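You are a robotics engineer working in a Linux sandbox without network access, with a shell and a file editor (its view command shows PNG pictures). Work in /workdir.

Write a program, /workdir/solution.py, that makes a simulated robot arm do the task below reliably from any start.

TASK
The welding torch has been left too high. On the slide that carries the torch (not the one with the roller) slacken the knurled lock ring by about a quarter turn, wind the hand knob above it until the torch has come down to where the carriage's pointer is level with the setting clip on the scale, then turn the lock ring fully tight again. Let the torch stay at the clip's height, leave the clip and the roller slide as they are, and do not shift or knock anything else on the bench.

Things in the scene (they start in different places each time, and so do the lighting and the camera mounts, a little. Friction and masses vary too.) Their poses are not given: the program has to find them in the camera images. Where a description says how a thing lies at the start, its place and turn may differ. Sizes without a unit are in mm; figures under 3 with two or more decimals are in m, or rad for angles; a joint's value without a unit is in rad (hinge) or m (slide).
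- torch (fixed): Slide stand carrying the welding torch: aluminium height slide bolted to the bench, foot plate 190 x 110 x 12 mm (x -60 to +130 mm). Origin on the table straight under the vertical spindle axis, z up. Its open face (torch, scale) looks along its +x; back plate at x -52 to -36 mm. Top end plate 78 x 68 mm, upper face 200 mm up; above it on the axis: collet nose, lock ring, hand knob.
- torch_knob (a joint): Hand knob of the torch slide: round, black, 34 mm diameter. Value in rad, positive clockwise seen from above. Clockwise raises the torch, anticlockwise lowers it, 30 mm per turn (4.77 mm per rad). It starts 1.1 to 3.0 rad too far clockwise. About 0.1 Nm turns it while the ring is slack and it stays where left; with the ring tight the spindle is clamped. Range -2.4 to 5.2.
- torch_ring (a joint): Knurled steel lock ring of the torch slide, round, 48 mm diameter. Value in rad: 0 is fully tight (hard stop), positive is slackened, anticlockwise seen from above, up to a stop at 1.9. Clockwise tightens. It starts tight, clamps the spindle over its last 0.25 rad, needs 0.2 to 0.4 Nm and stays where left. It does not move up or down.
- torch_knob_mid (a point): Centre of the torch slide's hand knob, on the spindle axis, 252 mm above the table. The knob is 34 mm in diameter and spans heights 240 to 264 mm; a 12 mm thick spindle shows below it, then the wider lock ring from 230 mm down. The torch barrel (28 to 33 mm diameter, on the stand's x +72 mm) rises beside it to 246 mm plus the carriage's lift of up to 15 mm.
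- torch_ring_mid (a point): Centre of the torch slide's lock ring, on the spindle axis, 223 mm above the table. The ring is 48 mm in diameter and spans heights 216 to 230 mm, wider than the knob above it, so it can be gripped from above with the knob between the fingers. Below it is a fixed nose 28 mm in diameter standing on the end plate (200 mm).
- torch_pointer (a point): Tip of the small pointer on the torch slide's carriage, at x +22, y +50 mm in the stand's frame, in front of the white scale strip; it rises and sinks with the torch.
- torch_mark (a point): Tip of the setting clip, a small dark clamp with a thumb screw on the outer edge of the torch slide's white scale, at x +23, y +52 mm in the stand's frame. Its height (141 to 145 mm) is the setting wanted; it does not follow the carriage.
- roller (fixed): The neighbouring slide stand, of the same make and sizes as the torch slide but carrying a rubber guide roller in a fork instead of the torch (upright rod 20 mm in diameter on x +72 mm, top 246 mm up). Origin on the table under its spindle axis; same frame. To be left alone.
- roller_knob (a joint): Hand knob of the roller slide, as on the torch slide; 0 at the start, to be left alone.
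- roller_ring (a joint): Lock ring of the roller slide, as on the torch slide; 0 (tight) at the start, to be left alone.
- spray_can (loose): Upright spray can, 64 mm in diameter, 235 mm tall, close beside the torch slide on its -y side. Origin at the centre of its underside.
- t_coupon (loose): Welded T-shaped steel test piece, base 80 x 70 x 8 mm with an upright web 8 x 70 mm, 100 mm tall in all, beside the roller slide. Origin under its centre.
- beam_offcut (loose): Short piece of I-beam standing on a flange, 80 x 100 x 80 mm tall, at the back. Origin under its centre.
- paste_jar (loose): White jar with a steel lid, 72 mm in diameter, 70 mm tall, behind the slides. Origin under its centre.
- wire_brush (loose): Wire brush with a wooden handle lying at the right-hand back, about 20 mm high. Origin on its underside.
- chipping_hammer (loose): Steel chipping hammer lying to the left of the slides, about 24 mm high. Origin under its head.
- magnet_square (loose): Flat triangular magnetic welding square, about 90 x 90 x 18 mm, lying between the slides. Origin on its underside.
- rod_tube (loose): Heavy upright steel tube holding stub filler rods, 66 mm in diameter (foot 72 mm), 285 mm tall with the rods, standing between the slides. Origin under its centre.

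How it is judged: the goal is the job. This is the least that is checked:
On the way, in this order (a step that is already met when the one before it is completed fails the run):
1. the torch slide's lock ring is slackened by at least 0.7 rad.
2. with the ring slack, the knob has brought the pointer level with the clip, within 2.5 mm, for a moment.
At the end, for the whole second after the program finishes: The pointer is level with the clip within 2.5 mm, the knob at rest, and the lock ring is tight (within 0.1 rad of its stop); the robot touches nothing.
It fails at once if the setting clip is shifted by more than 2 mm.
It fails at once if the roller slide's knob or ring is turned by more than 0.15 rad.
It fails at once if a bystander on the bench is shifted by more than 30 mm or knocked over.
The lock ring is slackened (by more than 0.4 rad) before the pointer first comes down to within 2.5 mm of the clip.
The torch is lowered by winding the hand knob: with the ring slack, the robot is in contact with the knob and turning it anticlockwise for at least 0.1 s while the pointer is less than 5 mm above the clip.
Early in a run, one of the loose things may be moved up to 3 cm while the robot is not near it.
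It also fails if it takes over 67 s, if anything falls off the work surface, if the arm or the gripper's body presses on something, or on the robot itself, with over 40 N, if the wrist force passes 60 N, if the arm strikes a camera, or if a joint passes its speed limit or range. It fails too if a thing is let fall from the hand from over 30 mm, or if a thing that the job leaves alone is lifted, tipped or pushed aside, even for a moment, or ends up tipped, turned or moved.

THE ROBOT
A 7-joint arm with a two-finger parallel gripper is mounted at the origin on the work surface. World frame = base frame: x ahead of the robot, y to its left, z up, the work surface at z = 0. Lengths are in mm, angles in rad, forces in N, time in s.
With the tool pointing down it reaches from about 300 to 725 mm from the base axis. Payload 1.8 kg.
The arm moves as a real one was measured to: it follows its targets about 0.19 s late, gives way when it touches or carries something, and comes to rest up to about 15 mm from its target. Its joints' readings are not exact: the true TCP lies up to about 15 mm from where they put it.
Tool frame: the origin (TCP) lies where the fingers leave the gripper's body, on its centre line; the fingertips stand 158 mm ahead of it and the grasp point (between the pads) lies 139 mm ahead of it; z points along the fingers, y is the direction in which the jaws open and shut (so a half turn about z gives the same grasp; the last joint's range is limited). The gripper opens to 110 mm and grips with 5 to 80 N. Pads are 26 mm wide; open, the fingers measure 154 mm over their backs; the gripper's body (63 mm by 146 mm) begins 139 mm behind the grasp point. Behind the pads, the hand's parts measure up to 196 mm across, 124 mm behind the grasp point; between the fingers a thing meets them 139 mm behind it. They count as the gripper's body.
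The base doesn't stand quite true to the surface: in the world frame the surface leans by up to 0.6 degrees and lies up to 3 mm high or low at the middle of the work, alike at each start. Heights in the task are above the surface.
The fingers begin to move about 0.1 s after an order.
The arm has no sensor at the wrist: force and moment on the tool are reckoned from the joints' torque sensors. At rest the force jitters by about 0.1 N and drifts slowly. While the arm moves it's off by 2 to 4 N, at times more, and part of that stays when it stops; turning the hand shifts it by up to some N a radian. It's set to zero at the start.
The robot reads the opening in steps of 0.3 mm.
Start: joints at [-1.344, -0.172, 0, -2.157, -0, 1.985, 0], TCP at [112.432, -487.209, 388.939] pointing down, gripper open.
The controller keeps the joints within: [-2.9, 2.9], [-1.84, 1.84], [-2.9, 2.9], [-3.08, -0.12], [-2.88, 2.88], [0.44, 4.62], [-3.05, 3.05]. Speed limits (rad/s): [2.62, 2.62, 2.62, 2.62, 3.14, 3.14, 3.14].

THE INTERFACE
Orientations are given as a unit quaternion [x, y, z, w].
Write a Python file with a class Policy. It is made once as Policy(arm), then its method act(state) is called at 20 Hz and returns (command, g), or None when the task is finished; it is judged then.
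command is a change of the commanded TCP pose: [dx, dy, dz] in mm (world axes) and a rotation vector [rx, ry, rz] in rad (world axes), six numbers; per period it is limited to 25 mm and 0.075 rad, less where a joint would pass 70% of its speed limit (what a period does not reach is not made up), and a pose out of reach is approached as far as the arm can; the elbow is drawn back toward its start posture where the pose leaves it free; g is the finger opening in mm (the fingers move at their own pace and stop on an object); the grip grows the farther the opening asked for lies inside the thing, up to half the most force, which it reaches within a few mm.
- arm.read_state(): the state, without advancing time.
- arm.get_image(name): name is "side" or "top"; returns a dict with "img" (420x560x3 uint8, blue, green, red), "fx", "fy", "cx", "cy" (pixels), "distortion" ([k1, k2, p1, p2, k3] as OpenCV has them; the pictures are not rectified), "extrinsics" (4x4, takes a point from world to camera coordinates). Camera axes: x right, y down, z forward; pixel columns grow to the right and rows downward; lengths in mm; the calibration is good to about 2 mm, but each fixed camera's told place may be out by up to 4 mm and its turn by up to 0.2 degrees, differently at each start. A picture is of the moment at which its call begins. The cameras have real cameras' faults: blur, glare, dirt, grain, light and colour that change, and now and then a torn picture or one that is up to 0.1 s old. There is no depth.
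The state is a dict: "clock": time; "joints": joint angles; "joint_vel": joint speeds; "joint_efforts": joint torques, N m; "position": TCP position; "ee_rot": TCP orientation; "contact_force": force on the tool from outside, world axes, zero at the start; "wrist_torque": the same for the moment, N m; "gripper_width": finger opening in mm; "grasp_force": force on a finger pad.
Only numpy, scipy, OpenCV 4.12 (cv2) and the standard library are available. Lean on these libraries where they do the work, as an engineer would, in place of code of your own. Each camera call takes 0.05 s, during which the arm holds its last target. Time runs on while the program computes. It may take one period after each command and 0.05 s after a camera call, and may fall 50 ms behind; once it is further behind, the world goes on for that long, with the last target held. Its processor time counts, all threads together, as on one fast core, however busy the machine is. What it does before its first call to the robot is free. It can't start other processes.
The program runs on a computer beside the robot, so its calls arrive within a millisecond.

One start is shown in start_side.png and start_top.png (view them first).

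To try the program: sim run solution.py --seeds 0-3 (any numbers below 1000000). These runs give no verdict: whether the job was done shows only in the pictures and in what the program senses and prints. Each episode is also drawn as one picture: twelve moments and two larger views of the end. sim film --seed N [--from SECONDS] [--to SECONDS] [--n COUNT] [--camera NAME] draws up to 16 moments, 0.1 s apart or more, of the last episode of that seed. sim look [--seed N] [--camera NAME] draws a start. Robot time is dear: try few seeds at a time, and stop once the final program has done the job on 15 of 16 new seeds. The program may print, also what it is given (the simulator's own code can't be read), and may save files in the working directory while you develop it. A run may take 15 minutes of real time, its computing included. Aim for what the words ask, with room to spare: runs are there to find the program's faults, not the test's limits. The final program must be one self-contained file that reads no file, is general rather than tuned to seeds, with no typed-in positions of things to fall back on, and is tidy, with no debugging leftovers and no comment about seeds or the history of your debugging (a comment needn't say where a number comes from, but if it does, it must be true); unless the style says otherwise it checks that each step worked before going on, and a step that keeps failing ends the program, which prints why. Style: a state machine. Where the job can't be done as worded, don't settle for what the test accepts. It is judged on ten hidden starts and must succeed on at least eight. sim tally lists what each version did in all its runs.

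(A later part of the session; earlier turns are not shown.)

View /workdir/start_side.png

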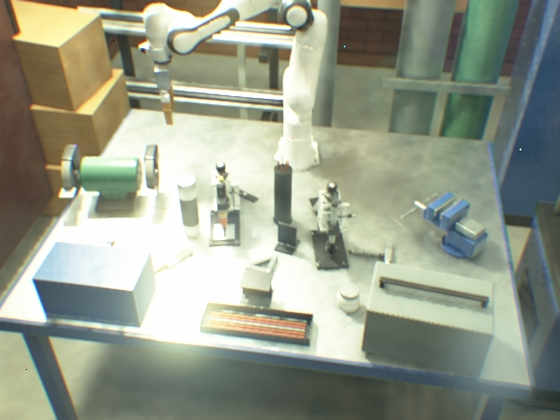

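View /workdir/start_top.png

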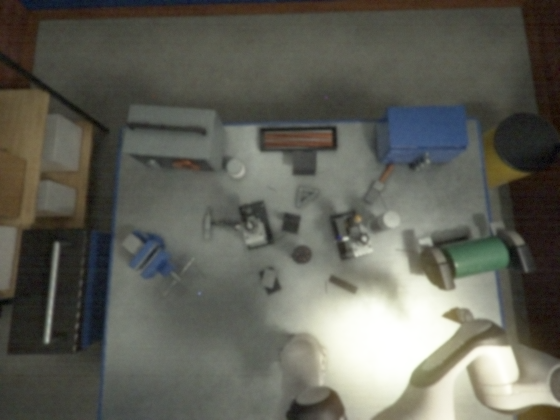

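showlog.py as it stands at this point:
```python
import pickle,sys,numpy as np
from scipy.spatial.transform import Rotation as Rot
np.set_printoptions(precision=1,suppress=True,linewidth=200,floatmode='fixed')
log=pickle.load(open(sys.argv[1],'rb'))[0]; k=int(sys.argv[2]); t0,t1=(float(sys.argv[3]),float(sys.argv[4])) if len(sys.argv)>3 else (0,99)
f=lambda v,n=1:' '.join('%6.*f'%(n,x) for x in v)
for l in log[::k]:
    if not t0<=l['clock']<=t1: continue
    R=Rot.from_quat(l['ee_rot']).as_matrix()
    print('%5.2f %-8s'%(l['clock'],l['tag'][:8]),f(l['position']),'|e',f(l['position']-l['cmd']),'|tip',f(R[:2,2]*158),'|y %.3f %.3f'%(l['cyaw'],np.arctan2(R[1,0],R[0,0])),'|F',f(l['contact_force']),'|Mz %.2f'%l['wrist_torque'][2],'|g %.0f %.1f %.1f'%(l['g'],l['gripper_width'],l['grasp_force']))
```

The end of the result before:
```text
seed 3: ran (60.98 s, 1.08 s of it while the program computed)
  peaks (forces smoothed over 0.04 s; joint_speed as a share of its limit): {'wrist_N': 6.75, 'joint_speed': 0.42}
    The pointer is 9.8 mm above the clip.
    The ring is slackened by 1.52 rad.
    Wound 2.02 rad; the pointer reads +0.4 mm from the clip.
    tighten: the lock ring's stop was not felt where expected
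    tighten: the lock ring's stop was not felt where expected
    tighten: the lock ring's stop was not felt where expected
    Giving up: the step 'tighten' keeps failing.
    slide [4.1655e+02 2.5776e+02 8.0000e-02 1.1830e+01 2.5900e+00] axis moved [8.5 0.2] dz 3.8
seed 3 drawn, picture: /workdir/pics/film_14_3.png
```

```bash
cd /workdir; python3 showlog.py data/dbg_3.pkl 4 0 46 | cut -c1-175
```

```text
 0.00 locate    112.5 -487.4  388.4 |e    0.0   -0.2   -0.0 |tip   -0.0    0.2 |y -1.344 -1.344 |F    0.0    0.0    0.0 |Mz -0.00 |g 110 110.4 0.0
 1.50 approach  112.5 -487.4  388.4 |e    0.0   -0.2  -31.4 |tip   -0.0    0.2 |y -1.344 -1.344 |F   -0.1   -0.1   -0.1 |Mz -0.00 |g 88 101.5 0.0
 1.70 approach  112.7 -488.5  401.8 |e    0.3   -1.3  -72.1 |tip   -0.2    0.8 |y -1.344 -1.344 |F   -1.4    0.2   -4.2 |Mz -0.05 |g 88 88.1 0.0
 1.90 approach  112.9 -489.3  452.8 |e   -0.1   -2.2  -40.2 |tip    0.0   -0.2 |y -1.343 -1.344 |F   -0.2   -1.2   -2.7 |Mz -0.00 |g 88 88.1 0.0
 2.10 approach  112.5 -486.6  491.3 |e  -14.5   -3.2   -1.7 |tip    0.6   -2.7 |y -1.309 -1.344 |F   -0.5   -1.0   -2.3 |Mz -0.00 |g 88 88.1 0.0
 2.30 approach  121.2 -483.7  493.2 |e  -35.9   -9.8    0.2 |tip    0.1   -2.1 |y -1.235 -1.326 |F   -3.1   -1.5   -1.8 |Mz -0.09 |g 88 88.1 0.0
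 2.50 approach  149.7 -476.3  491.1 |e  -50.4  -19.7   -1.9 |tip   -0.8   -1.7 |y -1.127 -1.265 |F   -2.0   -1.7   -2.6 |Mz -0.06 |g 88 88.1 0.0
 2.70 approach  192.6 -460.7  490.7 |e  -59.2  -31.7   -2.3 |tip   -1.7   -2.1 |y -0.990 -1.163 |F   -3.1   -2.0   -2.9 |Mz -0.13 |g 88 88.1 0.0
 2.90 approach  244.9 -435.4  490.1 |e  -62.7  -45.9   -2.9 |tip   -1.7   -2.1 |y -0.829 -1.031 |F   -1.1   -2.6   -0.9 |Mz -0.07 |g 88 88.1 0.0
 3.10 approach  302.0 -398.3  489.1 |e  -60.3  -61.0   -3.9 |tip   -1.4   -2.0 |y -0.651 -0.875 |F   -1.6   -2.6   -1.5 |Mz -0.09 |g 88 88.1 0.0
 3.30 approach  359.0 -348.1  488.9 |e  -52.1  -74.8   -4.1 |tip   -1.2   -1.8 |y -0.461 -0.701 |F   -1.8   -2.5   -1.8 |Mz -0.12 |g 88 88.1 0.0
 3.50 approach  410.3 -284.9  490.4 |e  -39.5  -85.1   -2.6 |tip   -0.9   -1.7 |y -0.264 -0.513 |F   -0.5   -3.0   -1.6 |Mz -0.10 |g 88 88.1 0.0
 3.70 approach  451.2 -211.4  492.2 |e  -24.4  -90.5   -0.8 |tip   -0.5   -1.8 |y -0.067 -0.318 |F   -2.5   -2.4   -2.4 |Mz -0.14 |g 88 88.1 0.0
 3.90 approach  479.3 -131.9  493.6 |e   -8.4  -90.7    0.6 |tip   -0.2   -1.8 |y 0.125 -0.121 |F   -1.3   -1.8   -1.6 |Mz -0.10 |g 88 88.1 0.0
 4.10 approach  493.5  -50.9  494.5 |e    6.7  -85.8    1.5 |tip    0.1   -1.7 |y 0.307 0.073 |F   -2.2   -2.0    0.0 |Mz -0.11 |g 88 88.1 0.0
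 4.30 approach  494.6   26.8  495.3 |e   18.8  -76.3    2.3 |tip    0.4   -1.5 |y 0.472 0.256 |F   -1.6   -1.6   -1.2 |Mz -0.08 |g 88 88.1 0.0
 4.50 approach  485.0   97.2  496.0 |e   26.5  -63.2    3.0 |tip    0.6   -1.4 |y 0.616 0.425 |F   -2.3   -2.2   -0.5 |Mz -0.09 |g 88 88.1 0.0
 4.70 approach  468.5  156.9  496.5 |e   29.0  -48.0    3.5 |tip    0.7   -1.3 |y 0.732 0.573 |F   -2.4   -1.4   -1.2 |Mz -0.04 |g 88 88.1 0.0
 4.90 approach  449.0  203.3  495.7 |e   25.7  -32.0    2.7 |tip    0.7   -1.3 |y 0.815 0.694 |F   -2.6   -1.1   -1.4 |Mz -0.02 |g 88 88.1 0.0
 5.10 approach  431.2  236.2  494.3 |e   17.4  -14.8    1.3 |tip    0.5   -1.6 |y 0.859 0.784 |F   -0.6   -2.3   -1.5 |Mz -0.08 |g 88 88.1 0.0
 5.30 approach  419.0  255.3  493.3 |e    6.5    2.3    5.3 |tip    0.0   -1.5 |y 0.865 0.835 |F   -1.6   -0.6   -2.4 |Mz -0.01 |g 88 88.1 0.0
 5.50 approach  414.7  257.9  490.7 |e    2.2    4.9   27.4 |tip   -1.2   -0.8 |y 0.865 0.847 |F   -1.1   -1.4   -0.6 |Mz -0.03 |g 88 88.1 0.0
 5.70 approach  414.3  255.2  472.6 |e    1.7    2.1   19.6 |tip   -2.5   -0.2 |y 0.865 0.847 |F   -0.8   -0.9   -0.0 |Mz -0.01 |g 88 88.1 0.0
 5.90 approach  412.3  253.4  454.7 |e   -0.3    0.3    1.7 |tip   -3.8    0.1 |y 0.865 0.847 |F   -1.0   -1.3   -1.5 |Mz -0.02 |g 88 88.1 0.0
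 6.10 approach  412.1  252.5  453.7 |e   -0.5   -0.5    0.7 |tip   -3.5    0.5 |y 0.865 0.851 |F   -1.2   -0.8   -1.2 |Mz 0.01 |g 88 88.1 0.0
 6.30 approach  412.7  251.4  455.2 |e    0.1   -1.7    2.2 |tip   -2.9    0.7 |y 0.865 0.855 |F   -1.4   -0.8   -1.2 |Mz 0.01 |g 88 88.1 0.0
 6.50 approach  413.5  250.9  455.1 |e    0.9   -2.1    2.1 |tip   -2.7    0.8 |y 0.865 0.859 |F   -1.8   -0.3   -1.0 |Mz 0.04 |g 88 88.1 0.0
 6.70 centre    414.5  251.1  453.7 |e    2.0   -1.9    5.6 |tip   -2.8    0.8 |y 0.865 0.864 |F   -2.0   -0.3    0.2 |Mz 0.04 |g 88 88.1 0.0
 6.90 centre    415.8  251.8  450.7 |e    3.3   -1.2   19.2 |tip   -2.7    1.1 |y 0.865 0.869 |F   -2.4   -0.6    0.8 |Mz 0.05 |g 88 88.1 0.0
 7.10 centre    417.0  252.4  437.2 |e    4.4   -0.6   24.9 |tip   -2.7    1.2 |y 0.865 0.872 |F   -2.5   -2.2    0.9 |Mz -0.00 |g 88 88.1 0.0
 7.30 centre    417.1  252.6  416.6 |e    4.6   -0.4   16.1 |tip   -3.3    1.0 |y 0.865 0.873 |F   -2.3   -1.8   -0.6 |Mz 0.01 |g 88 88.1 0.0
 7.50 centre    416.4  252.3  401.5 |e    3.8   -0.7    1.5 |tip   -3.8    0.8 |y 0.865 0.873 |F   -2.4   -2.0   -1.4 |Mz 0.01 |g 88 88.1 0.0
 7.70 centre    415.8  252.1  398.7 |e    3.3   -0.9   -1.3 |tip   -3.8    0.8 |y 0.865 0.874 |F   -2.2   -2.0   -0.5 |Mz -0.01 |g 82 88.1 0.0
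 7.90 centre    415.9  252.2  399.2 |e    3.4   -0.9   -0.8 |tip   -3.5    0.9 |y 0.865 0.873 |F   -2.3   -2.0   -1.1 |Mz -0.00 |g 70 80.5 0.0
 8.10 centre    415.9  252.1  399.5 |e    3.3   -0.9   -0.5 |tip   -3.5    0.9 |y 0.865 0.873 |F   -2.2   -2.0   -1.4 |Mz 0.00 |g 58 68.5 0.0
 8.30 centre    415.9  252.1  399.8 |e    3.3   -1.0   -0.2 |tip   -3.4    0.9 |y 0.865 0.873 |F   -2.3   -2.0   -1.5 |Mz -0.01 |g 46 56.6 0.0
 8.50 centre    416.1  251.7  400.1 |e    3.6   -1.3    0.1 |tip   -3.1    0.7 |y 0.865 0.873 |F   -1.3   -2.7   -2.9 |Mz 0.02 |g 34 44.6 0.9
 8.70 centre    419.3  248.5  399.9 |e    6.7   -4.5   -0.1 |tip   -1.8    0.2 |y 0.865 0.871 |F   -1.8   -0.7   -2.9 |Mz 0.07 |g 22 32.6 4.7
 8.90 centre    419.1  248.7  399.8 |e    6.6   -4.3   -0.2 |tip   -1.7    0.1 |y 0.865 0.872 |F   -1.1   -1.4   -3.4 |Mz 0.06 |g 22 31.0 40.0
 9.10 centre    419.2  248.7  399.8 |e    1.7   -0.2   -0.2 |tip   -1.7    0.1 |y 0.865 0.872 |F   -1.0   -1.3   -3.3 |Mz 0.06 |g 80 31.0 40.0
 9.30 centre    419.6  248.0  399.8 |e    2.1   -0.9   -0.2 |tip   -1.8    0.3 |y 0.865 0.871 |F   -3.4   -0.2   -2.0 |Mz 0.07 |g 80 57.1 0.0
 9.50 centre    420.2  247.0  400.0 |e    2.7   -1.9   -0.0 |tip   -2.0    0.6 |y 0.832 0.868 |F   -3.3   -0.3   -2.2 |Mz 0.08 |g 80 79.7 0.0
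 9.70 centre    420.1  247.1  400.0 |e    2.6   -1.8    0.0 |tip   -2.1    0.8 |y 0.702 0.843 |F   -3.4   -0.4   -1.9 |Mz 0.08 |g 80 80.0 0.0
 9.90 centre    419.9  247.4  400.0 |e    2.4   -1.5    0.0 |tip   -2.1    0.8 |y 0.497 0.734 |F   -2.9   -0.7   -1.6 |Mz 0.05 |g 80 80.0 0.0
10.10 centre    419.9  247.4  400.0 |e    2.4   -1.5   -0.0 |tip   -2.1    0.8 |y 0.247 0.548 |F   -2.2    0.3   -1.7 |Mz 0.05 |g 80 80.0 0.0
10.30 centre    419.8  247.7  400.0 |e    2.3   -1.2   -0.0 |tip   -2.1    0.8 |y -0.021 0.312 |F   -2.5   -1.4   -1.5 |Mz -0.02 |g 80 80.0 0.0
10.50 centre    419.0  249.0  399.9 |e    1.5    0.1   -0.1 |tip   -2.0    0.6 |y -0.279 0.053 |F   -3.2   -0.7   -0.9 |Mz -0.05 |g 80 80.0 0.0
10.70 centre    419.0  249.1  399.7 |e    1.5    0.2   -0.3 |tip   -1.8    0.2 |y -0.497 -0.204 |F   -1.4   -0.8   -2.2 |Mz -0.06 |g 80 80.0 0.0
10.90 centre    419.4  248.5  399.6 |e    1.9   -0.4   -0.4 |tip   -1.8    0.0 |y -0.649 -0.429 |F   -1.6   -0.1   -0.9 |Mz -0.03 |g 80 80.0 0.0
11.10 centre    419.4  248.3  399.6 |e    2.0   -0.6   -0.4 |tip   -1.7   -0.1 |y -0.706 -0.594 |F   -0.9   -0.1   -1.5 |Mz -0.03 |g 80 80.0 0.0
11.30 centre    419.4  248.4  399.6 |e    1.9   -0.5   -0.4 |tip   -1.7   -0.1 |y -0.706 -0.673 |F   -1.2   -0.4   -2.0 |Mz -0.05 |g 80 80.0 0.0
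11.50 centre    419.4  248.4  399.6 |e    1.9   -0.5   -0.4 |tip   -1.7   -0.1 |y -0.706 -0.691 |F   -1.4    0.0   -2.2 |Mz -0.05 |g 71 80.0 0.0
11.70 centre    419.4  248.4  399.6 |e    2.0   -0.5   -0.4 |tip   -1.7   -0.1 |y -0.706 -0.695 |F   -1.5   -0.2   -2.2 |Mz -0.05 |g 59 69.6 0.0
11.90 centre    419.4  248.4  399.7 |e    1.9   -0.5   -0.3 |tip   -1.8    0.1 |y -0.706 -0.696 |F   -1.4   -0.2   -2.4 |Mz -0.05 |g 47 57.7 0.0
12.10 centre    419.3  248.5  399.8 |e    1.8   -0.4   -0.2 |tip   -1.9    0.3 |y -0.706 -0.696 |F   -1.3   -0.3   -2.3 |Mz -0.05 |g 35 45.7 0.0
12.30 centre    421.1  251.5  399.5 |e    3.7    2.6   -0.5 |tip   -0.4    1.5 |y -0.706 -0.696 |F    1.0    1.6   -2.7 |Mz -0.12 |g 23 33.7 1.6
12.50 centre    421.4  251.5  399.5 |e    3.9    2.6   -0.5 |tip   -0.4    1.8 |y -0.706 -0.696 |F    0.4    0.8   -2.9 |Mz -0.09 |g 23 31.0 40.0
12.70 centre    421.5  251.4  399.5 |e    0.4   -1.9   -0.5 |tip   -0.5    2.0 |y -0.706 -0.696 |F    0.5    0.4   -3.2 |Mz -0.09 |g 80 31.0 40.0
12.90 centre    421.5  251.6  399.1 |e    0.4   -1.6   -0.9 |tip   -0.7    2.0 |y -0.706 -0.697 |F   -1.6   -1.0   -2.4 |Mz -0.07 |g 80 57.1 0.0
13.10 touch     421.1  252.7  397.5 |e   -0.0   -0.5  -12.8 |tip   -1.2    1.8 |y -0.706 -0.697 |F   -1.1   -0.7   -2.3 |Mz -0.05 |g 80 79.7 0.0
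13.30 touch     422.1  253.1  401.7 |e    1.0   -0.1  -35.9 |tip   -0.9    2.0 |y -0.706 -0.697 |F   -1.6   -0.3   -4.7 |Mz -0.06 |g 80 80.0 0.0
13.50 touch     424.8  253.9  423.3 |e    3.7    0.7  -24.7 |tip   -1.0    2.1 |y -0.706 -0.697 |F   -0.6    0.1   -3.0 |Mz -0.02 |g 80 80.0 0.0
13.70 touch     425.7  253.7  442.2 |e    4.6    0.4   -5.8 |tip   -0.2    2.6 |y -0.706 -0.697 |F    0.1    0.4   -2.0 |Mz 0.01 |g 80 80.0 0.0
13.90 touch     424.8  252.8  443.8 |e    3.7   -0.4   -4.2 |tip   -0.6    2.3 |y -0.706 -0.697 |F   -0.5    0.6   -2.4 |Mz 0.00 |g 80 80.0 0.0
14.10 touch     424.2  252.4  443.6 |e    3.1   -0.8   -4.4 |tip   -1.0    2.1 |y -0.706 -0.696 |F   -0.2    1.1   -2.1 |Mz 0.02 |g 80 80.0 0.0
14.30 touch     423.3  252.0  444.7 |e    2.2   -1.3   -3.3 |tip   -1.1    2.0 |y -0.706 -0.696 |F   -0.0    1.0   -2.4 |Mz 0.02 |g 2 80.0 0.0
14.50 touch     422.4  251.4  446.4 |e    1.3   -1.9   -1.6 |tip   -1.0    2.1 |y -0.706 -0.696 |F   -0.2    0.9   -2.8 |Mz 0.01 |g 2 54.1 0.0
14.70 touch     421.8  251.0  447.5 |e    0.7   -2.2    0.7 |tip   -0.9    2.1 |y -0.706 -0.696 |F   -0.9    1.2   -2.9 |Mz -0.00 |g 2 3.5 0.0
14.90 touch     421.7  250.9  447.7 |e    0.6   -2.3    5.9 |tip   -0.9    2.1 |y -0.706 -0.696 |F   -1.1    0.9   -3.0 |Mz -0.01 |g 2 1.9 0.0
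15.10 touch     421.6  250.8  447.6 |e    0.5   -2.4   10.8 |tip   -1.0    2.0 |y -0.706 -0.697 |F   -1.1    0.8   -2.7 |Mz -0.01 |g 2 1.9 0.0
15.30 touch     420.5  250.2  444.7 |e   -0.6   -3.1   13.0 |tip   -1.8    1.6 |y -0.706 -0.697 |F   -0.8    1.0   -1.0 |Mz -0.00 |g 2 1.9 0.0
15.50 touch     419.0  249.2  440.4 |e   -2.1   -4.0   13.6 |tip   -3.0    0.8 |y -0.706 -0.697 |F   -0.2    0.4   -1.1 |Mz 0.00 |g 2 1.9 0.0
15.70 touch     419.6  249.6  435.8 |e   -1.5   -3.6   14.1 |tip   -3.3    0.7 |y -0.706 -0.697 |F    0.0   -0.1   -0.4 |Mz -0.01 |g 2 1.9 0.0
15.90 touch     421.5  250.8  430.6 |e    0.4   -2.5   13.9 |tip   -3.3    0.7 |y -0.706 -0.697 |F   -0.6   -0.8    0.1 |Mz -0.03 |g 2 1.9 0.0
16.10 touch     423.0  251.6  426.5 |e    1.9   -1.6    8.2 |tip   -3.4    0.6 |y -0.706 -0.698 |F   -2.2   -2.2    6.5 |Mz -0.02 |g 2 1.9 3.3
16.30 touch     423.0  251.7  427.0 |e    1.9   -1.5   -6.6 |tip   -3.3    0.7 |y -0.706 -0.698 |F   -1.4   -1.9    1.7 |Mz -0.04 |g 2 1.9 1.1
16.50 touch     424.9  253.0  431.8 |e    3.8   -0.2   -3.0 |tip   -1.9    1.5 |y -0.706 -0.697 |F   -1.4   -1.3   -1.9 |Mz -0.08 |g 2 1.9 0.0
16.70 touch     426.5  254.1  435.9 |e    5.4    0.8    1.2 |tip   -0.8    2.2 |y -0.706 -0.697 |F   -2.0   -1.0   -2.5 |Mz -0.09 |g 2 1.9 0.0
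16.90 touch     426.6  254.0  436.0 |e    5.5    0.7    1.2 |tip   -0.8    2.2 |y -0.706 -0.697 |F   -2.1   -1.0   -2.7 |Mz -0.10 |g 2 1.9 0.0
17.10 touch     426.5  253.8  435.9 |e    5.4    0.6    1.1 |tip   -0.9    2.1 |y -0.706 -0.697 |F   -1.9   -0.8   -2.6 |Mz -0.07 |g 2 1.9 0.0
17.30 touch     426.2  253.7  435.8 |e    5.1    0.4    1.0 |tip   -1.1    2.0 |y -0.706 -0.697 |F   -1.4   -0.4   -2.2 |Mz -0.06 |g 2 1.9 0.0
17.50 touch     425.8  253.4  436.2 |e    4.7    0.2    1.4 |tip   -1.2    1.9 |y -0.706 -0.697 |F   -1.3   -0.1   -2.2 |Mz -0.04 |g 2 1.9 0.0
17.70 slacken   424.9  252.8  436.3 |e    3.8   -0.4    1.6 |tip   -1.2    1.9 |y -0.706 -0.697 |F   -0.7    0.4   -2.1 |Mz -0.02 |g 68 1.9 0.0
17.90 slacken   423.5  252.0  435.8 |e    2.4   -1.2    1.0 |tip   -1.4    1.8 |y -0.706 -0.697 |F   -0.2    0.5   -1.5 |Mz 0.01 |g 68 60.9 0.0
18.10 slacken   422.4  251.4  435.3 |e    1.3   -1.9    0.5 |tip   -1.6    1.7 |y -0.700 -0.697 |F   -0.2    0.6   -1.2 |Mz 0.01 |g 68 68.0 0.0
18.30 slacken   421.9  251.2  435.0 |e    0.8   -2.0    0.8 |tip   -1.6    1.6 |y -0.695 -0.696 |F    0.5    0.3   -1.0 |Mz 0.02 |g 68 68.0 0.0
18.50 slacken   421.5  251.4  434.5 |e    0.4   -1.9   10.4 |tip   -1.7    1.4 |y -0.695 -0.695 |F    0.7   -0.2   -0.6 |Mz 0.01 |g 68 68.0 0.0
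18.70 slacken   419.5  250.0  428.6 |e   -1.6   -3.3   22.4 |tip   -3.1    0.6 |y -0.695 -0.695 |F   -0.3    0.9   -0.0 |Mz 0.01 |g 68 68.0 0.0
18.90 slacken   418.2  248.8  414.2 |e   -2.9   -4.4   26.8 |tip   -3.3    0.4 |y -0.695 -0.696 |F   -0.4    0.1    0.0 |Mz -0.01 |g 68 68.0 0.0
19.10 slacken   418.8  249.2  395.4 |e   -2.3   -4.1   20.7 |tip   -3.3    0.4 |y -0.695 -0.696 |F   -0.7   -0.3   -0.4 |Mz -0.03 |g 68 68.0 0.0
19.30 slacken   420.8  250.5  379.8 |e   -0.3   -2.7    7.1 |tip   -3.6    0.3 |y -0.695 -0.696 |F   -1.4   -0.7    0.3 |Mz -0.06 |g 68 68.0 0.0
19.50 slacken   422.5  251.6  374.7 |e    1.4   -1.6    1.9 |tip   -3.6    0.2 |y -0.695 -0.696 |F   -1.7   -1.4    0.2 |Mz -0.09 |g 68 68.0 0.0
19.70 slacken   422.9  252.0  374.7 |e    1.8   -1.3    1.9 |tip   -3.3    0.4 |y -0.695 -0.696 |F   -1.6   -1.4    0.3 |Mz -0.09 |g 68 68.0 0.0
19.90 slacken   423.2  252.1  374.6 |e    2.1   -1.1    1.9 |tip   -3.2    0.5 |y -0.695 -0.696 |F   -1.7   -1.3    0.4 |Mz -0.08 |g 68 68.0 0.0
20.10 slacken   423.6  252.3  373.8 |e    2.5   -0.9    1.1 |tip   -3.2    0.5 |y -0.695 -0.696 |F   -1.7   -1.1    0.3 |Mz -0.08 |g 65 68.0 0.0
20.30 slacken   424.0  252.5  373.0 |e    2.9   -0.7    0.3 |tip   -3.2    0.5 |y -0.695 -0.696 |F   -2.1   -1.1    0.4 |Mz -0.10 |g 53 63.4 0.0
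20.50 slacken   424.0  252.5  372.9 |e    2.9   -0.7    0.1 |tip   -3.2    0.5 |y -0.695 -0.696 |F   -2.2   -1.0    0.4 |Mz -0.09 |g 41 51.7 0.0
20.70 slacken   424.3  253.0  372.9 |e    3.2   -0.3    0.2 |tip   -2.9    0.6 |y -0.695 -0.695 |F   -3.3   -1.6    2.4 |Mz -0.08 |g 38 44.6 40.0
20.90 slacken   424.3  253.0  372.9 |e    3.2   -0.3    0.2 |tip   -2.9    0.6 |y -0.695 -0.695 |F   -3.2   -1.7    1.9 |Mz -0.09 |g 38 44.6 40.0
21.10 slacken   424.3  253.0  372.9 |e    2.9   -0.6    0.2 |tip   -2.9    0.6 |y -0.650 -0.695 |F   -3.2   -1.8    2.1 |Mz -0.10 |g 38 44.6 40.0
21.30 slacken   424.1  253.3  372.9 |e    2.7   -0.3    0.2 |tip   -2.7    0.3 |y -0.527 -0.676 |F   -2.8   -2.1    2.7 |Mz -0.24 |g 38 44.6 40.0
21.50 slacken   424.0  253.5  372.9 |e    2.6   -0.2    0.2 |tip   -2.6    0.1 |y -0.346 -0.576 |F   -1.6   -1.6    1.5 |Mz -0.24 |g 38 44.6 40.0
21.70 slacken   423.9  253.6  372.9 |e    2.5   -0.0    0.2 |tip   -2.6    0.0 |y -0.127 -0.411 |F   -1.2   -0.7    1.4 |Mz -0.26 |g 38 44.6 40.0
21.90 slacken   423.8  253.9  372.9 |e    2.4    0.3    0.2 |tip   -2.4   -0.3 |y 0.109 -0.203 |F   -0.7    0.5    0.2 |Mz -0.23 |g 38 44.6 39.9
22.10 slacken   423.6  254.2  372.8 |e    2.2    0.6    0.1 |tip   -2.2   -0.6 |y 0.343 0.028 |F   -2.0    0.7   -0.1 |Mz -0.23 |g 38 44.6 39.9
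< truncated lines 106-118 >
...855 0.838 |F   -1.6   -0.2   -2.1 |Mz 0.04 |g 68 68.0 0.0
24.90 wind      423.9  254.5  400.4 |e    2.5    0.9   -0.3 |tip    0.3    0.2 |y 0.855 0.839 |F   -1.9   -0.2   -2.5 |Mz 0.04 |g 54 68.0 0.0
25.10 wind      423.0  254.2  401.9 |e    1.6    0.6    1.1 |tip    0.3    0.2 |y 0.827 0.840 |F   -2.0    0.3   -2.4 |Mz 0.06 |g 54 54.4 0.0
25.30 wind      423.2  253.3  402.3 |e    1.8   -0.3    1.6 |tip    0.4    0.1 |y 0.715 0.832 |F   -2.1    0.5   -2.3 |Mz 0.07 |g 54 54.1 0.0
25.50 wind      423.5  252.0  401.9 |e    2.2   -1.6    1.1 |tip    0.4   -0.3 |y 0.534 0.747 |F   -2.3    0.3   -2.0 |Mz 0.06 |g 54 54.1 0.0
25.70 wind      422.6  252.1  401.3 |e    1.2   -1.3    0.5 |tip    0.4   -0.8 |y 0.307 0.586 |F   -1.7   -1.0   -1.1 |Mz -0.00 |g 54 54.1 0.0
25.90 wind      421.5  252.7  401.0 |e    0.3   -0.7    0.2 |tip    0.7   -1.4 |y 0.051 0.372 |F   -1.3   -0.7   -0.6 |Mz -0.01 |g 54 54.1 0.0
26.10 wind      420.9  253.2  400.8 |e   -0.3   -0.1    0.1 |tip    0.9   -1.8 |y -0.212 0.126 |F   -0.8    0.6   -2.0 |Mz 0.02 |g 54 54.1 0.0
26.30 wind      420.5  253.9  400.7 |e   -0.7    0.6   -0.0 |tip    0.9   -1.9 |y -0.463 -0.134 |F   -1.3    0.1   -2.1 |Mz -0.01 |g 54 54.1 0.0
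26.50 wind      420.2  254.5  400.6 |e   -1.0    1.2   -0.1 |tip    0.8   -1.9 |y -0.681 -0.385 |F   -0.4    0.5   -1.8 |Mz 0.01 |g 54 54.1 0.0
26.70 wind      420.0  254.8  400.5 |e   -1.1    1.5   -0.2 |tip    0.8   -1.9 |y -0.846 -0.609 |F   -0.1   -0.6   -1.5 |Mz -0.02 |g 54 54.1 0.0
26.90 wind      420.0  254.9  400.5 |e   -1.1    1.6   -0.3 |tip    0.8   -1.9 |y -0.938 -0.785 |F    0.3   -1.6   -1.2 |Mz -0.02 |g 54 54.1 0.0
27.10 wind      420.0  254.9  400.4 |e   -1.1    1.6   -0.3 |tip    0.8   -1.9 |y -0.950 -0.892 |F    0.5   -1.0   -1.2 |Mz -0.00 |g 54 54.1 0.0
27.30 wind      420.0  254.9  400.4 |e   -1.1    1.6   -0.3 |tip    0.8   -1.9 |y -0.950 -0.926 |F    0.3   -1.7   -1.7 |Mz -0.01 |g 54 54.1 0.0
27.50 wind      420.0  254.9  400.4 |e   -1.1    1.6   -0.3 |tip    0.8   -1.9 |y -0.950 -0.933 |F    0.2   -1.5   -1.8 |Mz -0.02 |g 54 54.1 0.0
27.70 wind      420.0  254.9  400.4 |e   -1.1    1.6   -0.3 |tip    0.8   -1.9 |y -0.950 -0.934 |F    0.2   -1.7   -1.8 |Mz -0.02 |g 48 54.1 0.0
27.90 wind      420.0  254.9  400.4 |e   -1.1    1.6   -0.3 |tip    0.8   -1.9 |y -0.950 -0.935 |F    0.1   -1.8   -1.9 |Mz -0.03 |g 36 46.5 0.0
28.10 wind      420.2  254.6  400.5 |e   -0.9    1.3   -0.3 |tip    0.8   -1.9 |y -0.950 -0.936 |F    0.8   -0.8   -2.2 |Mz -0.04 |g 24 34.5 0.7
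28.30 wind      420.4  254.7  400.6 |e   -0.7    1.4   -0.2 |tip    0.9   -1.7 |y -0.950 -0.936 |F    3.1    0.1   -5.8 |Mz -0.02 |g 24 31.0 40.0
28.50 wind      420.4  254.5  400.6 |e   -0.6    1.3   -0.1 |tip    0.8   -1.5 |y -0.948 -0.936 |F    3.5    0.3   -6.5 |Mz -0.03 |g 24 31.0 40.0
28.70 wind      420.5  254.5  400.6 |e   -0.6    1.2   -0.2 |tip    0.7   -1.4 |y -0.897 -0.936 |F    3.8    0.0   -6.5 |Mz -0.03 |g 24 31.0 40.0
28.90 wind      420.5  254.3  400.6 |e   -0.6    1.1   -0.2 |tip    0.6   -1.2 |y -0.787 -0.918 |F    4.7   -0.6   -6.7 |Mz -0.08 |g 24 31.0 40.0
29.10 wind      420.7  254.0  400.6 |e   -0.4    0.8   -0.2 |tip    0.4   -0.8 |y -0.628 -0.829 |F    4.5   -0.5   -6.1 |Mz -0.09 |g 24 31.0 40.0
29.30 wind      420.9  253.7  400.6 |e   -0.2    0.5   -0.2 |tip    0.2   -0.4 |y -0.434 -0.685 |F    3.4   -0.1   -5.9 |Mz -0.14 |g 24 31.0 40.0
29.50 wind      420.9  253.6  400.6 |e   -0.1    0.4   -0.2 |tip    0.1   -0.3 |y -0.214 -0.501 |F    5.1    0.4   -5.6 |Mz -0.08 |g 24 31.0 40.0
29.70 wind      420.9  253.8  400.5 |e   -0.2    0.6   -0.2 |tip    0.2   -0.5 |y 0.020 -0.288 |F    5.2    0.7   -4.9 |Mz -0.07 |g 24 31.0 40.0
29.90 wind      420.8  253.9  400.5 |e   -0.3    0.7   -0.2 |tip    0.3   -0.6 |y 0.257 -0.058 |F    3.9    0.2   -3.8 |Mz -0.10 |g 24 31.0 40.0
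30.10 wind      420.7  254.1  400.5 |e   -0.3    0.9   -0.3 |tip    0.4   -0.8 |y 0.485 0.178 |F    3.2   -0.9   -2.7 |Mz -0.13 |g 24 31.0 40.0
30.30 wind      420.7  254.2  400.4 |e   -0.4    1.0   -0.3 |tip    0.5   -0.9 |y 0.694 0.407 |F    2.4   -1.3   -2.5 |Mz -0.12 |g 24 31.0 40.0
30.50 wind      420.7  254.3  400.4 |e   -0.4    1.1   -0.3 |tip    0.5   -1.0 |y 0.872 0.620 |F    1.4   -1.8   -3.4 |Mz -0.11 |g 24 31.0 40.0
30.70 wind      420.6  254.4  400.4 |e   -0.5    1.2   -0.3 |tip    0.6   -1.0 |y 1.007 0.804 |F    1.0   -1.4   -2.7 |Mz -0.06 |g 24 31.0 40.0
30.90 wind      420.6  254.4  400.4 |e   -0.5    1.2   -0.3 |tip    0.6   -1.1 |y 1.090 0.949 |F    0.5   -1.4   -1.6 |Mz -0.03 |g 24 31.0 40.0
31.10 wind      420.6  254.4  400.4 |e   -0.4    1.2   -0.3 |tip    0.6   -1.0 |y 1.109 1.042 |F    1.0   -1.4   -2.4 |Mz -0.03 |g 24 31.0 40.0
31.30 wind      420.6  254.4  400.4 |e   -0.5    1.2   -0.3 |tip    0.6   -1.0 |y 1.109 1.079 |F    1.0   -1.9   -2.4 |Mz -0.03 |g 24 31.0 40.0
31.50 wind      420.6  254.4  400.4 |e   -0.4    1.2   -0.3 |tip    0.6   -1.0 |y 1.109 1.086 |F    1.0   -1.7   -2.4 |Mz -0.03 |g 24 31.0 40.0
32.33 wind      420.6  254.4  400.4 |e   -0.5    1.2   -0.3 |tip    0.6   -1.0 |y 1.109 1.088 |F    0.9   -1.8   -2.5 |Mz -0.04 |g 54 31.0 40.0
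32.53 tighten   420.2  255.0  400.6 |e   -0.9    1.8   -0.1 |tip    0.7   -1.1 |y 1.109 1.091 |F   -2.1   -2.3   -1.1 |Mz 0.01 |g 68 52.2 0.0
32.73 tighten   419.5  256.2  400.7 |e   -1.6    2.9   -0.1 |tip    0.7   -1.1 |y 1.097 1.093 |F   -1.9   -2.3   -0.9 |Mz -0.00 |g 68 65.8 0.0
32.93 tighten   419.6  256.0  400.7 |e   -1.5    2.8   -0.1 |tip    0.8   -1.1 |y 0.935 1.089 |F   -1.8   -2.0   -0.7 |Mz 0.01 |g 68 68.0 0.0
33.13 tighten   420.9  253.8  400.8 |e   -0.2    0.6    3.6 |tip    0.9   -1.4 |y 0.892 0.983 |F   -2.5   -0.1    0.0 |Mz 0.07 |g 68 68.0 0.0
33.33 tighten   420.5  253.2  399.7 |e   -0.6   -0.0   19.6 |tip    0.8   -1.9 |y 0.892 0.922 |F   -1.5   -0.1   -0.1 |Mz 0.04 |g 68 68.0 0.0
33.53 tighten   416.7  251.8  389.0 |e   -4.4   -1.5   16.2 |tip   -0.6   -2.9 |y 0.892 0.911 |F   -1.8   -1.6   -0.8 |Mz -0.00 |g 68 68.0 0.0
33.73 tighten   415.1  251.5  377.9 |e   -6.0   -1.7    5.1 |tip   -1.2   -3.2 |y 0.892 0.909 |F   -2.7   -0.7   -1.7 |Mz 0.04 |g 68 68.0 0.0
33.93 tighten   416.3  252.5  376.0 |e   -4.8   -0.7    3.3 |tip   -0.9   -3.0 |y 0.892 0.909 |F   -2.9   -1.1   -1.3 |Mz 0.04 |g 68 68.0 0.0
34.13 tighten   417.3  253.3  374.7 |e   -3.8    0.0    1.9 |tip   -0.6   -2.8 |y 0.892 0.908 |F   -3.0   -1.2   -1.4 |Mz 0.04 |g 68 68.0 0.0
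34.33 tighten   418.4  254.0  372.6 |e   -2.7    0.8   -0.2 |tip   -0.6   -2.8 |y 0.892 0.908 |F   -2.4   -0.8   -1.1 |Mz 0.04 |g 68 68.0 0.0
34.53 tighten   419.2  254.5  371.3 |e   -1.9    1.3   -1.5 |tip   -0.6   -2.8 |y 0.892 0.908 |F   -2.3   -0.5   -1.4 |Mz 0.04 |g 68 68.0 0.0
34.73 tighten   420.3  255.2  371.6 |e   -0.8    2.0   -1.1 |tip   -0.5   -2.7 |y 0.892 0.907 |F   -2.4   -1.0   -1.8 |Mz 0.04 |g 68 68.0 0.0
34.93 tighten   421.3  255.8  372.2 |e    0.2    2.6   -0.5 |tip   -0.3   -2.6 |y 0.892 0.907 |F   -2.3   -1.1   -2.2 |Mz 0.02 |g 56 66.1 0.0
35.13 tighten   421.6  256.0  372.3 |e    0.5    2.8   -0.4 |tip   -0.2   -2.6 |y 0.892 0.907 |F   -2.5   -1.3   -2.5 |Mz 0.03 |g 44 54.7 0.0
35.33 tighten   421.6  256.1  372.3 |e    0.5    2.8   -0.5 |tip   -0.3   -2.6 |y 0.892 0.907 |F   -3.0   -1.1   -2.3 |Mz 0.05 |g 38 44.6 40.0
35.53 tighten   421.6  256.1  372.3 |e    0.5    2.9   -0.5 |tip   -0.2   -2.6 |y 0.892 0.907 |F   -3.0   -1.2   -2.3 |Mz 0.04 |g 38 44.6 40.0
35.73 tighten   421.6  256.1  372.3 |e    0.5    2.9   -0.5 |tip   -0.2   -2.6 |y 0.864 0.906 |F   -2.7   -1.2   -2.3 |Mz 0.05 |g 38 44.6 40.0
35.93 tighten   421.6  256.1  372.3 |e    0.5    2.9   -0.5 |tip   -0.3   -2.6 |y 0.751 0.887 |F   -3.0   -1.4   -2.1 |Mz 0.19 |g 38 44.6 40.0
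36.13 tighten   421.6  256.0  372.3 |e    0.5    2.8   -0.5 |tip   -0.3   -2.5 |y 0.574 0.794 |F   -3.4   -2.0   -2.0 |Mz 0.19 |g 38 44.6 40.0
36.33 tighten   421.8  255.8  372.3 |e    0.6    2.6   -0.5 |tip   -0.5   -2.2 |y 0.356 0.633 |F   -3.7   -1.7   -1.7 |Mz 0.20 |g 38 44.6 40.0
36.53 tighten   421.9  255.5  372.3 |e    0.8    2.3   -0.5 |tip   -0.7   -1.9 |y 0.120 0.426 |F   -2.5   -2.0   -1.8 |Mz 0.17 |g 38 44.6 40.0
36.73 tighten   422.0  255.4  372.2 |e    0.9    2.1   -0.5 |tip   -0.8   -1.7 |y -0.110 0.196 |F   -2.6   -2.7   -1.4 |Mz 0.12 |g 38 44.6 40.1
36.93 tighten   422.0  255.4  372.2 |e    0.9    2.2   -0.5 |tip   -0.8   -1.8 |y -0.310 -0.033 |F   -3.1   -3.1   -1.1 |Mz 0.09 |g 38 44.6 40.1
37.13 tighten   422.0  255.5  372.2 |e    0.8    2.3   -0.5 |tip   -0.8   -1.8 |y -0.458 -0.238 |F   -1.5   -2.1   -1.0 |Mz 0.14 |g 38 44.6 40.1
37.33 tighten   421.9  255.7  372.2 |e    0.8    2.4   -0.5 |tip   -0.7   -1.9 |y -0.530 -0.396 |F   -2.1   -2.1   -0.5 |Mz 0.11 |g 38 44.6 40.2
37.53 tighten   421.9  255.7  372.2 |e    0.8    2.5   -0.5 |tip   -0.7   -2.0 |y -0.578 -0.485 |F   -1.5   -1.9   -0.9 |Mz 0.14 |g 38 44.6 40.2
37.73 tighten   421.9  255.7  372.2 |e    0.8    2.5   -0.5 |tip   -0.7   -2.0 |y -0.638 -0.542 |F   -2.2   -2.5   -1.2 |Mz 0.12 |g 38 44.6 40.2
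37.93 tighten   421.9  255.7  372.2 |e    0.8    2.5   -0.5 |tip   -0.7   -2.0 |y -0.698 -0.601 |F   -2.7   -1.7   -1.5 |Mz 0.13 |g 38 44.6 40.2
38.13 tighten   421.8  255.8  372.2 |e    0.7    2.6   -0.5 |tip   -0.7   -2.0 |y -0.758 -0.646 |F   -2.2   -2.5   -0.6 |Mz 0.86 |g 38 44.6 40.0
38.33 tighten   421.8  255.9  372.2 |e    0.7    2.7   -0.5 |tip   -0.7   -2.0 |y -0.818 -0.691 |F   -1.2   -3.6   -0.7 |Mz 0.95 |g 38 44.6 40.0
38.53 tighten   421.7  256.1  372.2 |e    0.6    2.8   -0.5 |tip   -0.7   -2.0 |y -0.878 -0.747 |F   -1.9   -3.8   -1.0 |Mz 0.98 |g 38 44.6 40.0
38.73 tighten   421.6  256.2  372.2 |e    0.5    3.0   -0.6 |tip   -0.6   -2.0 |y -0.938 -0.805 |F   -0.6   -3.0   -1.2 |Mz 1.07 |g 38 44.6 40.0
38.93 tighten   421.5  256.4  372.2 |e    0.4    3.2   -0.6 |tip   -0.6   -2.0 |y -0.998 -0.865 |F   -1.0   -3.3   -1.4 |Mz 1.08 |g 38 44.6 40.0
39.13 tighten   421.3  256.7  372.2 |e    0.2    3.4   -0.6 |tip   -0.6   -2.0 |y -1.058 -0.924 |F   -0.9   -0.9   -0.2 |Mz 1.07 |g 38 44.6 40.0
39.33 tighten   421.1  257.1  372.1 |e   -0.0    3.9   -0.6 |tip   -0.6   -2.1 |y -1.118 -0.984 |F   -0.6    0.3   -0.2 |Mz 1.11 |g 38 44.6 40.0
39.53 tighten   420.9  257.6  372.1 |e   -0.2    4.4   -0.6 |tip   -0.6   -2.1 |y -1.133 -1.043 |F   -0.3    0.4   -0.4 |Mz 1.09 |g 38 44.6 40.0
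39.73 tighten   420.8  257.9  372.1 |e   -0.3    4.6   -0.6 |tip   -0.6   -2.1 |y -1.129 -1.067 |F   -0.5    0.3    0.3 |Mz 1.09 |g 38 44.6 40.0
39.93 tighten   420.8  257.9  372.1 |e   -0.3    4.7   -0.6 |tip   -0.6   -2.1 |y -1.080 -1.070 |F   -0.5   -0.5    0.4 |Mz 0.98 |g 38 44.6 40.0
40.13 tighten   420.8  257.9  372.1 |e   -0.3    4.7   -0.6 |tip   -0.6   -2.1 |y -1.067 -1.064 |F   -0.5   -0.8    0.2 |Mz 0.60 |g 68 44.6 40.0
40.33 back_off  421.0  257.6  372.0 |e   -0.2    4.4   -0.7 |tip   -0.6   -2.1 |y -1.063 -1.063 |F   -0.4   -0.7   -0.2 |Mz -0.04 |g 86 66.4 0.0
40.53 back_off  421.3  257.1  372.0 |e    0.1    3.9   -0.8 |tip   -0.7   -2.1 |y -1.063 -1.064 |F   -0.6   -0.6    0.1 |Mz -0.04 |g 86 83.0 0.0
40.73 back_off  421.7  256.4  372.0 |e    0.6    3.2   -1.6 |tip   -0.7   -2.1 |y -1.063 -1.066 |F   -1.1   -0.3   -0.1 |Mz -0.05 |g 86 86.2 0.0
40.93 back_off  422.4  255.9  372.5 |e    1.3    2.6  -17.0 |tip   -0.6   -1.9 |y -1.063 -1.068 |F   -1.6    0.2   -0.5 |Mz -0.05 |g 86 86.5 0.0
41.13 back_off  425.5  257.5  381.0 |e    4.3    4.3  -35.4 |tip    0.5   -1.2 |y -1.063 -1.068 |F   -1.4   -1.1   -2.1 |Mz -0.06 |g 86 86.5 0.0
41.33 back_off  427.2  258.6  403.7 |e    6.1    5.4  -38.0 |tip    0.5   -1.2 |y -1.063 -1.069 |F    0.3    0.2   -3.6 |Mz 0.01 |g 86 86.5 0.0
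41.53 back_off  425.4  257.4  432.2 |e    4.2    4.2  -20.8 |tip    1.0   -0.9 |y -1.063 -1.069 |F   -0.7    0.0   -3.1 |Mz -0.03 |g 86 86.5 0.0
41.73 back_off  422.4  255.7  449.5 |e    1.3    2.4   -3.5 |tip    1.6   -0.6 |y -1.063 -1.070 |F   -1.0    0.1   -1.7 |Mz -0.03 |g 86 86.5 0.0
41.93 back_off  421.2  254.9  451.1 |e    0.0    1.7   -1.9 |tip    1.2   -0.8 |y -1.063 -1.069 |F   -0.8   -0.2   -1.3 |Mz -0.01 |g 86 86.5 0.0
42.13 tighten   420.9  254.7  450.9 |e   -0.2    1.5   -2.1 |tip    1.0   -0.9 |y -1.063 -1.069 |F   -0.2   -0.4   -1.5 |Mz -0.02 |g 68 77.8 0.0
42.33 tighten   420.7  254.6  450.9 |e   -0.4    1.4   -2.1 |tip    0.8   -0.9 |y -1.022 -1.069 |F   -0.2   -0.4   -1.8 |Mz -0.01 |g 68 68.3 0.0
42.53 tighten   420.2  255.1  450.8 |e   -0.9    1.9   -2.2 |tip    0.7   -0.9 |y -0.864 -1.041 |F    0.0   -0.2   -1.4 |Mz -0.01 |g 68 68.0 0.0
42.73 tighten   419.7  255.4  451.2 |e   -1.4    2.2   -1.8 |tip    0.4   -0.5 |y -0.631 -0.911 |F   -0.1   -0.1   -1.6 |Mz -0.01 |g 68 68.0 0.0
42.93 tighten   419.5  254.9  451.9 |e   -1.6    1.7   -1.1 |tip    0.2    0.0 |y -0.368 -0.699 |F   -1.0   -0.9   -2.6 |Mz -0.07 |g 68 68.0 0.0
43.13 tighten   419.7  254.4  452.5 |e   -1.4    1.1   -0.5 |tip   -0.1    0.7 |y -0.123 -0.447 |F   -0.4   -0.7   -2.4 |Mz -0.04 |g 68 68.0 0.0
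43.33 tighten   420.1  254.0  452.9 |e   -1.0    0.7   -0.1 |tip   -0.4    1.3 |y 0.059 -0.203 |F   -1.9   -0.6   -1.2 |Mz -0.05 |g 68 68.0 0.0
43.53 tighten   420.6  253.3  453.1 |e   -0.5    0.1    0.1 |tip   -0.5    1.6 |y 0.130 -0.011 |F   -1.7    0.0   -1.5 |Mz -0.01 |g 68 68.0 0.0
43.73 tighten   421.1  252.6  453.1 |e   -0.0   -0.7    5.6 |tip   -0.6    1.7 |y 0.130 0.084 |F   -2.7   -0.5   -2.0 |Mz -0.03 |g 68 68.0 0.0
43.93 tighten   421.1  252.5  452.9 |e   -0.0   -0.8   19.3 |tip   -0.6    1.7 |y 0.130 0.105 |F   -2.7    0.0   -1.6 |Mz -0.02 |g 68 68.0 0.0
44.13 tighten   418.9  251.2  445.5 |e   -2.2   -2.0   30.2 |tip   -2.2    0.7 |y 0.130 0.109 |F   -2.8   -0.0   -0.2 |Mz -0.01 |g 68 68.0 0.0
44.33 tighten   418.6  251.4  428.4 |e   -2.5   -1.9   32.0 |tip   -2.7    0.3 |y 0.130 0.110 |F   -1.5   -0.0    0.7 |Mz -0.00 |g 68 68.0 0.0
44.53 tighten   420.2  252.4  408.2 |e   -0.9   -0.8   27.1 |tip   -2.9    0.0 |y 0.130 0.111 |F   -3.0   -0.4   -0.3 |Mz -0.03 |g 68 68.0 0.0
44.73 tighten   422.2  252.6  391.1 |e    1.1   -0.6   18.0 |tip   -3.1   -0.2 |y 0.130 0.111 |F   -2.0   -0.1   -1.1 |Mz -0.01 |g 68 68.0 0.0
44.93 tighten   423.6  252.2  381.3 |e    2.5   -1.1    8.5 |tip   -3.2   -0.3 |y 0.130 0.111 |F   -2.7   -0.4   -1.0 |Mz -0.02 |g 68 68.0 0.0
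45.13 tighten   424.3  252.0  379.9 |e    3.2   -1.2    7.1 |tip   -3.0   -0.3 |y 0.130 0.111 |F   -3.0   -0.3   -1.1 |Mz -0.03 |g 68 68.0 0.0
45.33 tighten   424.5  252.2  379.2 |e    3.4   -1.1    6.4 |tip   -2.7   -0.1 |y 0.130 0.111 |F   -3.1   -0.1   -1.1 |Mz -0.02 |g 68 68.0 0.0
45.53 tighten   424.3  252.6  376.5 |e    3.2   -0.7    3.7 |tip   -2.7   -0.2 |y 0.130 0.112 |F   -2.7    0.1   -1.1 |Mz -0.01 |g 68 68.0 0.0
45.73 tighten   424.1  253.0  374.0 |e    3.0   -0.3    1.2 |tip   -2.7   -0.4 |y 0.130 0.113 |F   -2.6    0.1   -1.3 |Mz 0.00 |g 65 68.0 0.0
45.93 tighten   424.0  253.2  372.9 |e    2.9   -0.1    0.2 |tip   -2.7   -0.4 |y 0.130 0.113 |F   -2.2    0.2   -1.0 |Mz -0.00 |g 53 63.4 0.0
```

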